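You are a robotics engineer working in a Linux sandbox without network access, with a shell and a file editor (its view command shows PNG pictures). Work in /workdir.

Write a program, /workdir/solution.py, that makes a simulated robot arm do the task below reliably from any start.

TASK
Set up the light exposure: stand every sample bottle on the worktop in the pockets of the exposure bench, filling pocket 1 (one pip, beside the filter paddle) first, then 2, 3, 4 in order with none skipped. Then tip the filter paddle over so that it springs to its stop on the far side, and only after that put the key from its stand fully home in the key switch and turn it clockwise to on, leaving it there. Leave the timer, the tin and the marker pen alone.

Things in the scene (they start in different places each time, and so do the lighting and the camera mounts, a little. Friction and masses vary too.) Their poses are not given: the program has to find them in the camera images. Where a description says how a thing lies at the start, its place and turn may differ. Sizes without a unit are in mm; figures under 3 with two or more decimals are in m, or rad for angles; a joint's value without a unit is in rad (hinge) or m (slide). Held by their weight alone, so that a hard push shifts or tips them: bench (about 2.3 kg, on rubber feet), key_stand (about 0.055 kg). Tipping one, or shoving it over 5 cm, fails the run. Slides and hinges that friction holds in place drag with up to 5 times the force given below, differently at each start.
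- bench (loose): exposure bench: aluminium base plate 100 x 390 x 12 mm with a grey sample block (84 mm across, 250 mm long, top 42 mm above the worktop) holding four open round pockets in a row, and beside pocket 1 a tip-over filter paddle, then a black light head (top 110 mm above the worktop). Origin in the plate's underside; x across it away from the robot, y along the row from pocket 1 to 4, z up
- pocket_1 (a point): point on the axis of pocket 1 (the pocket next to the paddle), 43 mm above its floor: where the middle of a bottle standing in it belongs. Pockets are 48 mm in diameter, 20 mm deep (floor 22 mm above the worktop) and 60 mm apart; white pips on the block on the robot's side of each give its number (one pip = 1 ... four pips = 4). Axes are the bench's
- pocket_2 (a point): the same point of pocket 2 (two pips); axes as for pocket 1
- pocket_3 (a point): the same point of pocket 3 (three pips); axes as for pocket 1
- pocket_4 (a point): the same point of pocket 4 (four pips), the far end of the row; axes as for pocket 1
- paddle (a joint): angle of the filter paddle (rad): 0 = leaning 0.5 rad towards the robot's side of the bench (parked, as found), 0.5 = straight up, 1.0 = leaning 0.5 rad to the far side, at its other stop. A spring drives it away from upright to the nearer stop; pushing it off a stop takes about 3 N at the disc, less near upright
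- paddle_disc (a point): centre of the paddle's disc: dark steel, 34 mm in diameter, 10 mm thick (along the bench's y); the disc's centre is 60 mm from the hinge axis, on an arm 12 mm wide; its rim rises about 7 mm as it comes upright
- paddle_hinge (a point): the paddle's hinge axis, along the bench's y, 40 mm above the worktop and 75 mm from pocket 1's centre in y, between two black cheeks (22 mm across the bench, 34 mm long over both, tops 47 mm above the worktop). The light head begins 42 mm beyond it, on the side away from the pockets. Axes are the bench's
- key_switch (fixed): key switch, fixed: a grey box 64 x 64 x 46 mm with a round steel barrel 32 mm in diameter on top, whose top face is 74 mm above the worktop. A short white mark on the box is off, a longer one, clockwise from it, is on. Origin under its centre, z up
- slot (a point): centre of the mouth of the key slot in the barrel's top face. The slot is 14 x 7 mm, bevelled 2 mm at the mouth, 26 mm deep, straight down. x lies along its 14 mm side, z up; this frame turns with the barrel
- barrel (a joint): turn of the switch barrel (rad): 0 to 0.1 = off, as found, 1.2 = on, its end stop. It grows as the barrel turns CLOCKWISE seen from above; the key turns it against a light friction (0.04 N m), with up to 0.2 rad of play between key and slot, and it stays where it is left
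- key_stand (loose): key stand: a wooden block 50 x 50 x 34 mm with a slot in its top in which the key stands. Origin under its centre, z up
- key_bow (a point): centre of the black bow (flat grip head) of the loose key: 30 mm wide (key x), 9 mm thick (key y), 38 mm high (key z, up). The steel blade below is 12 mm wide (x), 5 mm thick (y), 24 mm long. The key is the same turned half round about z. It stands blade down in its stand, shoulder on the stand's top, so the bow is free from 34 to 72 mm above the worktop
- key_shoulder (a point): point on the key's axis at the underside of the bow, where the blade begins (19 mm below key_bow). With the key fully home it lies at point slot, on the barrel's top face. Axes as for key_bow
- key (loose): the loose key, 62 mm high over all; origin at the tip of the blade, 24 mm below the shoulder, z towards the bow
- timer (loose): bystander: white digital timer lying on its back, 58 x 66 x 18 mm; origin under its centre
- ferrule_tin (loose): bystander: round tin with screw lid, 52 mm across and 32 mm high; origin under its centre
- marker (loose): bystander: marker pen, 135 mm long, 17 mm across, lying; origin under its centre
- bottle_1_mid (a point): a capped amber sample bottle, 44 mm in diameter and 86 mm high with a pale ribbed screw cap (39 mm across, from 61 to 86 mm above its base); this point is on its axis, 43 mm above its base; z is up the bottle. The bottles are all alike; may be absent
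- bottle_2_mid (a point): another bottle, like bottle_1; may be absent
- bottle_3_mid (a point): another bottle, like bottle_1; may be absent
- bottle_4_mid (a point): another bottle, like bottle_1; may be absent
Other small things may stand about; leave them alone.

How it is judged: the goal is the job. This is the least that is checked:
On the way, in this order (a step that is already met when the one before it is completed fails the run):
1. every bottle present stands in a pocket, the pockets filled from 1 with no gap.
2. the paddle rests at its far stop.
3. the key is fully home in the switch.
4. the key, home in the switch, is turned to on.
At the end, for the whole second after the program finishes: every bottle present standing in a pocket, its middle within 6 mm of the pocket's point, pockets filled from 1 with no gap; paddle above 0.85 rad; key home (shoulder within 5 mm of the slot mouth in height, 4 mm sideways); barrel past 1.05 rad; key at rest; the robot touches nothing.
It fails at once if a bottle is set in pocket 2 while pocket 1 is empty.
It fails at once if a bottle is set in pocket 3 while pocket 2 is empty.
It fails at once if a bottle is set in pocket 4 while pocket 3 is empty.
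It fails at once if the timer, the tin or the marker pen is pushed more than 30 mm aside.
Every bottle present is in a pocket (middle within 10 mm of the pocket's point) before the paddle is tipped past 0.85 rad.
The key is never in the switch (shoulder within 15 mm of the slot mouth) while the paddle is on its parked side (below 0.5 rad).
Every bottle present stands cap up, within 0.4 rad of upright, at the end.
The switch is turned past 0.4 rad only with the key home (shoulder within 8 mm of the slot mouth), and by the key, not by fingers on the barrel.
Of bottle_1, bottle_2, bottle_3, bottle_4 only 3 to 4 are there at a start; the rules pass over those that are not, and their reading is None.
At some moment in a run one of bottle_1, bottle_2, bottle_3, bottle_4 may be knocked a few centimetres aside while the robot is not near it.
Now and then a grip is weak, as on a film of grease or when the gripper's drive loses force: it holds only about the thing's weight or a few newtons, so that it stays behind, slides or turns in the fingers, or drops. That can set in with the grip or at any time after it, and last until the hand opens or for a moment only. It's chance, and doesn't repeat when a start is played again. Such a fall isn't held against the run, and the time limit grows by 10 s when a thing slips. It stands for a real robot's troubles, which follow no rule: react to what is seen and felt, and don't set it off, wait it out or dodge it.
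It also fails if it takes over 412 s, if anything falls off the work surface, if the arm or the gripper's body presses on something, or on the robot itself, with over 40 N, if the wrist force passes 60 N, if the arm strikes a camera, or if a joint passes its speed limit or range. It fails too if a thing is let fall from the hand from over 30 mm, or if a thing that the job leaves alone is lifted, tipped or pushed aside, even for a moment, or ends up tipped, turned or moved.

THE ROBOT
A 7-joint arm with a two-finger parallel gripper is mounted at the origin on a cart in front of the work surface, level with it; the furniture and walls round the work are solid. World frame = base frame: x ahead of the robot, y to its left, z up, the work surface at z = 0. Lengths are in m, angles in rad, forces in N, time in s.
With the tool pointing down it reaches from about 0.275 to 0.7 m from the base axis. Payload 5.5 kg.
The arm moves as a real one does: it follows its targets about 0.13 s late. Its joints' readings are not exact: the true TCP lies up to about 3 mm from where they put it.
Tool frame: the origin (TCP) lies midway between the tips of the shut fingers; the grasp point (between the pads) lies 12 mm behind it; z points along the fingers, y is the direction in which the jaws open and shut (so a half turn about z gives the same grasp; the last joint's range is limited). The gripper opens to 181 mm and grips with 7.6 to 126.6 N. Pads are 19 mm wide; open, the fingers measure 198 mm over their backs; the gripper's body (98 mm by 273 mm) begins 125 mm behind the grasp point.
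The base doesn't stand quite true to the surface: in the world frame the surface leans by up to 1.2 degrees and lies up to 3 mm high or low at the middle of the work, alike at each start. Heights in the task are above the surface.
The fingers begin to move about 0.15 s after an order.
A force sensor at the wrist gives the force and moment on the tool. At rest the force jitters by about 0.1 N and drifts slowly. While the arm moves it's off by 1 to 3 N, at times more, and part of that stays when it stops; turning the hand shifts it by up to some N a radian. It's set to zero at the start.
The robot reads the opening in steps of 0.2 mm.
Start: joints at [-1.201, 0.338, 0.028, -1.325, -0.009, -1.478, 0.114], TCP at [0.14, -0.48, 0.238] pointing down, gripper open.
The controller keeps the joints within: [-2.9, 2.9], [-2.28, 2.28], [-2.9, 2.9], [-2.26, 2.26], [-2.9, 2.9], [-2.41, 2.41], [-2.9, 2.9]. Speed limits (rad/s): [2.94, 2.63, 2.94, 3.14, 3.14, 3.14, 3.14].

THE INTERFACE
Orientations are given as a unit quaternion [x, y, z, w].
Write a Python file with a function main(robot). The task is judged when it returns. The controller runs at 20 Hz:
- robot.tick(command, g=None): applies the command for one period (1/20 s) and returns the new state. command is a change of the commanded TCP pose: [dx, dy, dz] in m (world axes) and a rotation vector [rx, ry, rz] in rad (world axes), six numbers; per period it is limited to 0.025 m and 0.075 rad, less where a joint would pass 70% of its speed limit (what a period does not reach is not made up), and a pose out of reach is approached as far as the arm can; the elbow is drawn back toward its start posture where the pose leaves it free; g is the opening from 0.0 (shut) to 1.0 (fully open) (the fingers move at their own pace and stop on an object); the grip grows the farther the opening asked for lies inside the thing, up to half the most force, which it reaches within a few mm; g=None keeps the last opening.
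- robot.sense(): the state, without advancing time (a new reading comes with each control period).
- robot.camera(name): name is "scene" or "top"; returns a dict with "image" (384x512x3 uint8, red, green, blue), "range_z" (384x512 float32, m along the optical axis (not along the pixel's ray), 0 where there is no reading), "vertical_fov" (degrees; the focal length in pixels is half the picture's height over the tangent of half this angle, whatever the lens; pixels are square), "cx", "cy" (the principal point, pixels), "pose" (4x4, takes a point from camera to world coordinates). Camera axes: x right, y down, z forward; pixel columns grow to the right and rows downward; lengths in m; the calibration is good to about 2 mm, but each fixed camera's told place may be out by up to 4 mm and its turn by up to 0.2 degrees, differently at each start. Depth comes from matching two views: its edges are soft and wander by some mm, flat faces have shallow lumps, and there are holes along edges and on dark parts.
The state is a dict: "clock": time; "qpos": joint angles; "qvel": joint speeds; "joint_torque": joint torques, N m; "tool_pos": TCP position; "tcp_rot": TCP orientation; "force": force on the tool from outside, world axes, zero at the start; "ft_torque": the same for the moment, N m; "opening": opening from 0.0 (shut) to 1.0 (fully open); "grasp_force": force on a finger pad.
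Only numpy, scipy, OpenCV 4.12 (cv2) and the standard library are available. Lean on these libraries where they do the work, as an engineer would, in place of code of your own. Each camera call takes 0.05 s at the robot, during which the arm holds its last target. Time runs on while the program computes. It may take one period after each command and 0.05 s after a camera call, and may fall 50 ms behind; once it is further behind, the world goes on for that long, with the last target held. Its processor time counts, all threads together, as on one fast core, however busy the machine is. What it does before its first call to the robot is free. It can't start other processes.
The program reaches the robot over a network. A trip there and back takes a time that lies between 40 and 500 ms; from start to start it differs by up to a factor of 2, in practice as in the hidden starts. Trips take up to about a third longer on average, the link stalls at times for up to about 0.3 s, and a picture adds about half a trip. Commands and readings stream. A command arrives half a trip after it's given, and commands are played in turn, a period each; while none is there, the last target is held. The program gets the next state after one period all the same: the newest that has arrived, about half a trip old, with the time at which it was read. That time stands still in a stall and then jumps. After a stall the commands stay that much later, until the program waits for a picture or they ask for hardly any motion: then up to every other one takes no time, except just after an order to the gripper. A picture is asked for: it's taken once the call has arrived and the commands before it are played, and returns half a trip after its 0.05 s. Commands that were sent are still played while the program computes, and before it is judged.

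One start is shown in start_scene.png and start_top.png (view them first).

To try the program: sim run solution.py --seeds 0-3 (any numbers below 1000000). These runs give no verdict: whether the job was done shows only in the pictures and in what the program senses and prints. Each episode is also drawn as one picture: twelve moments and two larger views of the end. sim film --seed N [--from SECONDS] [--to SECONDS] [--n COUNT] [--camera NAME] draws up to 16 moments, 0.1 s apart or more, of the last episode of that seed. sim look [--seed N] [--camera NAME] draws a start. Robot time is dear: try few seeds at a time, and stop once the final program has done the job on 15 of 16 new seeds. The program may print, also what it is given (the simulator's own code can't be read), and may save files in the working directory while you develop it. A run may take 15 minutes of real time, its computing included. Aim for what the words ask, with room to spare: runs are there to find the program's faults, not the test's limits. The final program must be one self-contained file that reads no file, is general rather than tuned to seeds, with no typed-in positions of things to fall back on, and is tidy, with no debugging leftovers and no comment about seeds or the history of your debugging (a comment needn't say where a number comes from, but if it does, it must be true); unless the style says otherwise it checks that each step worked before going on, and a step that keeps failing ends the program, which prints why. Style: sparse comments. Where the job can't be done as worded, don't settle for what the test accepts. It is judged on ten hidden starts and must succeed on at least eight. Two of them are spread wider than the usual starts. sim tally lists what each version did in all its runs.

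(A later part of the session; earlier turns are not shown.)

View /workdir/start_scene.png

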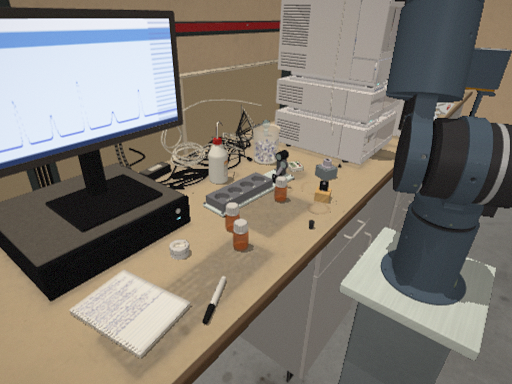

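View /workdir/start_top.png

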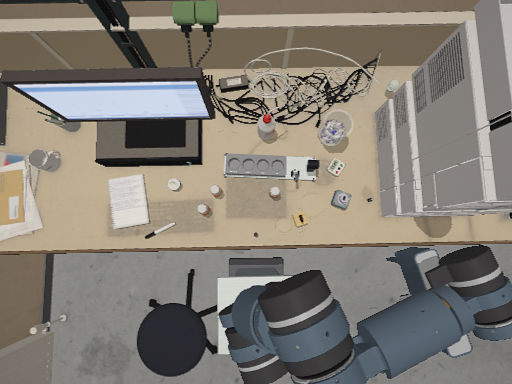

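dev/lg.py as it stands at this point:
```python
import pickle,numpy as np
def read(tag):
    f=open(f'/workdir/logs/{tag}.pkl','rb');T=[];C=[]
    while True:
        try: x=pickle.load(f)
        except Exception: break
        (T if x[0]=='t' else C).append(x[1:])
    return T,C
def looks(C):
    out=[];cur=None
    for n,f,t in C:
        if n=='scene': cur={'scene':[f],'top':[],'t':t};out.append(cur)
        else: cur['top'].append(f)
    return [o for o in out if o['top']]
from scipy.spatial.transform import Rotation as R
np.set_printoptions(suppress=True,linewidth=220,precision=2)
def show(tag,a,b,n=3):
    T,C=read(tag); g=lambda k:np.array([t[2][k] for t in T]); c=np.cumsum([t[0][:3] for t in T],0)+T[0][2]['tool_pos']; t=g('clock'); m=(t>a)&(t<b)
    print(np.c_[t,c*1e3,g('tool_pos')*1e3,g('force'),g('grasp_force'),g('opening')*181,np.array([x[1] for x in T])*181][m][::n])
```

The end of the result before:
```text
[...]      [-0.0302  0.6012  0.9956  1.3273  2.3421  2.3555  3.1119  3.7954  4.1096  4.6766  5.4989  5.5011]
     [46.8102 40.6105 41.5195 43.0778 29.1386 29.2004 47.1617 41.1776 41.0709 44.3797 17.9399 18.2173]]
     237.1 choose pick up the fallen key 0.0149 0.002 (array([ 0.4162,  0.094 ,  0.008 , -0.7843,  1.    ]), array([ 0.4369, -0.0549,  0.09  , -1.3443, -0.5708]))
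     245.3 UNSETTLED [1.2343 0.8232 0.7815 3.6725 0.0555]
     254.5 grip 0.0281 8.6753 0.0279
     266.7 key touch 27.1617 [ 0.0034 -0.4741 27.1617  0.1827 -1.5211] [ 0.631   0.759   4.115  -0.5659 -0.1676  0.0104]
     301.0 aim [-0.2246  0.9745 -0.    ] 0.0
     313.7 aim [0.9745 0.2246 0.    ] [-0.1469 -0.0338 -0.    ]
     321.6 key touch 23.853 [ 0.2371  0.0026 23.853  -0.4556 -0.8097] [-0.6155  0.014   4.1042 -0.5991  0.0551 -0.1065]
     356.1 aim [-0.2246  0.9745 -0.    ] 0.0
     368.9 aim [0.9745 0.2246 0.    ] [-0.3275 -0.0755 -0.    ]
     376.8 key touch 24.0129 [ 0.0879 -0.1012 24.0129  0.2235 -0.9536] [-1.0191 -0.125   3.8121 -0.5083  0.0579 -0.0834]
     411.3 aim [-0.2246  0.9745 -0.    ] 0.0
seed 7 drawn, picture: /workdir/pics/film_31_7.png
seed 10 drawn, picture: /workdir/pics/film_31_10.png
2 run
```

```bash
cd /workdir; sim film --seed 10 --from 254 --to 322 --n 4; cd dev; python3 -c "
from lg import *
show('b9e98a',243,258,6);show('b9e98a',270,302,16)"
```

```text
picture: /workdir/pics/part_1_10.png
[[243.03 416.28  93.84  21.12 416.52  92.54  52.47   0.64  -1.05   1.85   0.    49.97  50.  ]
 [243.32 416.26  93.88  17.06 415.2   92.94  33.67  -0.08  -0.79   0.91   0.    49.97  50.  ]
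 [243.61 416.26  93.88  17.06 413.74  93.7   20.96  -0.38  -0.7    1.67   0.    49.97  50.  ]
 [243.89 416.26  93.88  17.06 415.07  93.46  18.11  -4.85   2.01  12.36   0.    49.97  50.  ]
 [244.21 416.26  93.88  17.06 415.07  93.31  18.    -4.83   2.57  13.72   0.    49.97  50.  ]
 [244.53 416.26  93.88  17.06 415.06  93.22  17.94  -5.25   3.01  14.82   0.    49.97  50.  ]
 [244.84 416.26  93.88  17.06 415.04  93.14  17.89  -5.31   3.35  15.7    0.    49.97  50.  ]
 [245.05 416.26  93.88  17.06 415.04  93.1   17.86  -5.46   3.51  15.97   0.    49.97  50.  ]
 [245.43 416.26  93.88  17.06 415.03  93.02  17.82  -5.21   3.96  16.93   0.    49.97  50.  ]
 [245.72 416.26  93.88  17.06 415.02  92.97  17.79  -5.52   3.98  17.34   0.    49.97  50.  ]
 [245.99 416.26  93.88  16.95 415.01  92.94  17.77  -5.32   4.24  17.78   0.    49.97  50.  ]
 [246.33 416.26  93.88  16.74 415.    92.9   17.75  -5.51   4.31  18.37   0.    49.97  50.  ]
 [246.62 416.26  93.88  16.53 414.98  92.81  17.7   -5.3    4.4   18.3    0.    49.97  50.  ]
 [246.93 416.26  93.89  16.32 414.97  92.75  17.67  -5.43   4.63  18.8    0.    49.97  50.  ]
 [247.22 416.26  93.88  16.98 415.11  92.72  17.49  -6.3    4.8   19.78   0.    49.97  50.  ]
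 [247.48 416.27  93.86  19.16 415.12  92.72  17.49  -6.42   4.55  19.63   0.    49.97  50.  ]
 [247.81 416.27  93.86  19.16 415.12  92.72  17.49  -6.17   4.8   19.61   0.    49.97  50.  ]
 [248.1  416.27  93.86  19.16 415.12  92.72  17.49  -6.26   4.81  19.54   0.    49.97  50.  ]
 [248.43 416.27  93.86  19.16 415.12  92.72  17.49  -6.36   4.73  19.63   0.    49.97  50.  ]
 [248.72 416.27  93.86  19.16 415.18  92.95  17.55  -6.18   2.85  16.32   0.    49.97  45.  ]
 [249.03 416.27  93.86  19.16 415.18  92.95  17.55  -5.91   2.97  16.32   0.    49.97  37.5 ]
 [249.32 416.27  93.86  19.16 415.18  92.95  17.55  -6.07   3.03  16.23   0.    45.39  30.  ]
 [249.6  416.27  93.86  19.16 415.18  92.95  17.55  -6.18   3.05  16.39   0.    38.59  29.  ]
 [249.91 416.27  93.86  19.16 415.18  92.95  17.55  -6.09   3.08  16.26   0.    31.    29.  ]
 [250.23 416.27  93.86  19.16 415.18  92.95  17.55  -6.11   3.    16.39   3.03  29.1   29.  ]
 [250.5  416.27  93.86  19.16 415.18  92.95  17.55  -6.33   2.96  16.34   3.04  29.1   28.65]
 [250.82 416.27  93.86  19.16 415.18  92.95  17.55  -6.27   2.76  16.49   3.04  29.1   28.65]
 [251.12 416.27  93.86  19.16 415.18  92.95  17.55  -6.17   3.07  16.25   4.55  28.78  28.65]
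 [251.44 416.27  93.86  19.16 415.18  92.95  17.55  -6.21   2.91  16.54   4.78  28.78  28.65]
 [251.74 416.27  93.86  19.16 415.18  92.95  17.55  -6.11   2.97  16.31   4.78  28.78  28.35]
 [252.03 416.27  93.86  19.16 415.18  92.95  17.55  -6.1    3.06  16.4    4.78  28.78  28.35]
 [252.32 416.27  93.86  19.16 415.18  92.95  17.55  -6.24   3.09  16.09   6.28  28.47  28.35]
 [252.61 416.27  93.86  19.16 415.18  92.95  17.55  -6.11   3.    16.66   6.28  28.47  28.1 ]
 [252.9  416.27  93.86  19.16 415.18  92.95  17.55  -5.91   2.94  16.52   6.28  28.47  28.1 ]
 [253.22 416.27  93.86  19.16 415.18  92.95  17.55  -6.26   2.94  16.45   7.56  28.31  28.1 ]
 [253.53 416.27  93.86  19.16 415.18  92.95  17.55  -5.97   3.17  16.41   7.58  28.31  27.9 ]
 [253.83 416.27  93.86  19.16 415.18  92.95  17.55  -6.25   3.15  16.49   7.58  28.31  27.9 ]
 [254.12 416.27  93.86  19.16 415.18  92.95  17.55  -6.07   2.73  16.4    8.56  28.15  27.9 ]
 [254.41 416.27  93.86  19.16 415.18  92.95  17.55  -6.01   3.21  16.51   8.68  28.15  27.9 ]
 [254.73 416.28  93.83  22.55 415.18  92.95  17.55  -6.06   3.05  16.24   8.68  28.15  26.61]
 [255.03 416.34  93.67  38.33 415.18  92.95  17.55  -5.96   3.03  16.39   8.68  28.15  26.61]
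 [255.32 416.44  93.42  63.11 415.99  92.56  18.41  -1.2   -0.38   0.74  15.89  27.04  26.61]
 [255.63 416.56  93.13  92.58 417.88  93.02  40.58   0.03  -0.22   0.11  16.09  27.04  26.61]
 [255.93 416.68  92.84 122.4  416.87  92.75  66.95   0.21  -0.44   0.71  16.09  27.04  26.61]
 [256.23 416.78  92.58 148.26 415.01  92.95  96.96  -0.36  -1.09   1.01  16.09  27.04  26.61]
 [256.52 416.85  92.41 165.85 415.52  92.67 125.68  -0.42  -1.07   0.81  16.09  27.04  26.61]
 [256.83 416.89  92.31 171.05 416.64  92.26 152.04  -0.25  -0.83   1.45  16.09  27.04  26.61]
 [257.08 417.61  90.07 171.03 416.88  92.11 166.01  -0.36  -0.81   0.9   16.09  27.04  26.61]
 [257.42 419.25  84.81 170.97 417.14  91.9  171.67  -0.24  -0.46   0.65  16.09  27.04  26.61]
 [257.73 421.56  76.94 170.88 418.77  91.04 172.97  -0.29  -0.92   1.25  16.08  27.04  26.61]]
[[270.01 443.56 -82.92 128.37 443.69 -83.18 128.92   0.11  -0.63  -0.21   8.44  28.15  27.9 ]
 [270.82 443.55 -82.9  125.92 443.64 -84.08 129.18   0.19  -0.43   0.11   8.44  28.15  27.9 ]
 [271.62 443.53 -82.84 120.32 443.47 -83.12 124.67   0.11  -0.79  -0.55   8.44  28.15  27.9 ]
 [272.43 443.51 -82.79 114.72 443.49 -83.11 119.04   0.3   -0.79  -0.17   8.44  28.15  27.9 ]
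 [273.22 443.48 -82.73 109.13 443.52 -83.08 113.6    0.37  -0.88  -0.35   8.44  28.15  27.9 ]
 [274.02 443.48 -82.72 107.73 443.41 -83.09 108.16   0.11  -0.91  -0.43   8.44  28.15  27.9 ]
 [274.78 443.48 -82.72 107.73 443.53 -83.26 108.33   0.22  -1.13  -0.25  15.32  27.2   26.61]
 [275.62 443.33 -82.06 107.73 443.44 -83.51 108.28   0.85  -0.74  -0.42  15.62  27.04  26.61]
 [276.42 443.06 -80.89 107.75 442.81 -82.03 107.75   0.14  -1.14  -0.29  15.62  27.04  26.61]
 [277.23 442.79 -79.72 107.76 442.76 -81.13 108.09   0.11  -0.77  -0.45  15.62  27.04  26.61]
 [278.03 442.52 -78.55 107.77 442.79 -79.82 108.37   0.31  -0.78  -0.38  15.62  27.04  26.61]
 [278.82 442.25 -77.38 107.78 442.04 -79.06 108.11   0.13  -1.04  -0.13  15.62  27.04  26.61]
 [279.62 441.98 -76.21 107.8  442.15 -77.77 108.36  -0.19  -1.21  -0.23  15.62  27.04  26.61]
 [280.42 441.71 -75.05 107.81 441.61 -76.28 108.12   0.45  -1.24  -0.33  15.63  27.04  26.61]
 [281.23 441.44 -73.88 107.82 441.72 -75.04 108.4    0.23  -0.97  -0.31  15.63  27.04  26.61]
 [282.03 441.23 -72.98 107.83 441.   -73.86 107.97   0.45  -0.67  -0.28  15.63  27.04  26.61]
 [282.82 441.23 -72.98 107.83 441.45 -72.99 108.22   0.37  -1.13   0.13  15.63  27.04  26.61]
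 [283.63 442.26 -77.42 107.78 441.41 -72.82 108.18   0.27  -1.06   0.07  15.63  27.04  26.61]
 [284.44 442.42 -78.01 123.97 442.36 -77.05 108.24   0.28  -0.92  -0.01   8.57  27.99  27.9 ]
 [285.22 440.9  -69.5  128.52 442.67 -79.58 129.15  -0.01  -1.06  -0.34   8.44  28.15  27.9 ]
 [285.99 434.35 -40.56 128.83 439.84 -63.17 129.58   0.4   -1.46   0.12   8.44  28.15  27.9 ]
 [286.83 431.21 -29.33 128.95 432.58 -34.09 129.35   0.7   -1.44  -0.5    8.44  28.15  27.9 ]
 [287.63 431.21 -29.33 128.95 431.21 -29.12 129.2    0.32  -0.83  -0.13   8.44  28.15  27.9 ]
 [288.43 431.19 -29.28 123.7  430.82 -29.82 128.71  -0.41  -1.48   0.16   8.44  28.15  27.9 ]
 [289.22 431.17 -29.22 118.1  431.05 -29.18 122.25   0.86  -1.01   0.17   8.44  28.15  27.9 ]
 [290.03 431.15 -29.17 112.5  431.07 -29.45 116.61   0.28  -0.74  -0.22   8.44  28.15  27.9 ]
 [290.8  431.13 -29.13 108.3  431.15 -29.46 111.49   0.3   -0.9   -0.52   8.44  28.15  27.9 ]
 [291.62 431.13 -29.13 108.3  431.15 -29.57 108.78   0.33  -0.97  -0.14   8.44  28.15  26.61]
 [292.43 431.18 -29.35 108.3  431.09 -29.87 108.71   0.45  -1.02  -0.47  15.62  27.04  26.61]
 [293.23 431.45 -30.52 108.29 431.42 -30.15 108.82  -0.02  -1.03  -0.15  15.62  27.04  26.61]
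 [294.02 431.72 -31.68 108.28 431.65 -30.31 108.67   0.53  -0.62  -0.29  15.62  27.04  26.61]
 [294.82 431.99 -32.85 108.26 432.09 -31.92 108.68   0.56  -0.55  -0.36  15.62  27.04  26.61]
 [295.63 432.26 -34.02 108.25 431.71 -33.31 108.35   0.67  -0.72  -0.27  15.61  27.04  26.61]
 [296.4  432.53 -35.19 108.24 432.06 -34.85 108.47   0.33  -0.45   0.06  15.49  27.04  26.61]
 [297.23 432.8  -36.36 108.23 432.82 -35.82 108.58   0.52  -0.88  -0.38  15.4   27.04  26.61]
 [298.01 433.07 -37.53 108.21 432.89 -37.02 108.68   0.33  -0.65  -0.39  15.3   27.04  26.61]
 [298.8  433.34 -38.7  108.2  432.88 -38.36 108.56   0.24  -0.4   -0.46  15.19  27.04  26.61]
 [299.62 433.37 -38.87 108.2  433.49 -39.14 108.63   0.18  -0.55   0.09  15.1   26.88  26.61]
 [300.43 433.37 -38.87 108.2  433.26 -39.29 108.67   0.4   -0.46  -0.01  15.11  26.88  26.61]
 [301.22 432.27 -34.03 111.48 433.01 -39.43 108.66   0.49  -0.51  -0.15  15.09  26.88  27.9 ]
 [301.99 432.44 -34.25 128.9  432.11 -34.87 116.98   0.69  -0.44  -0.42   8.43  28.15  27.9 ]]
```

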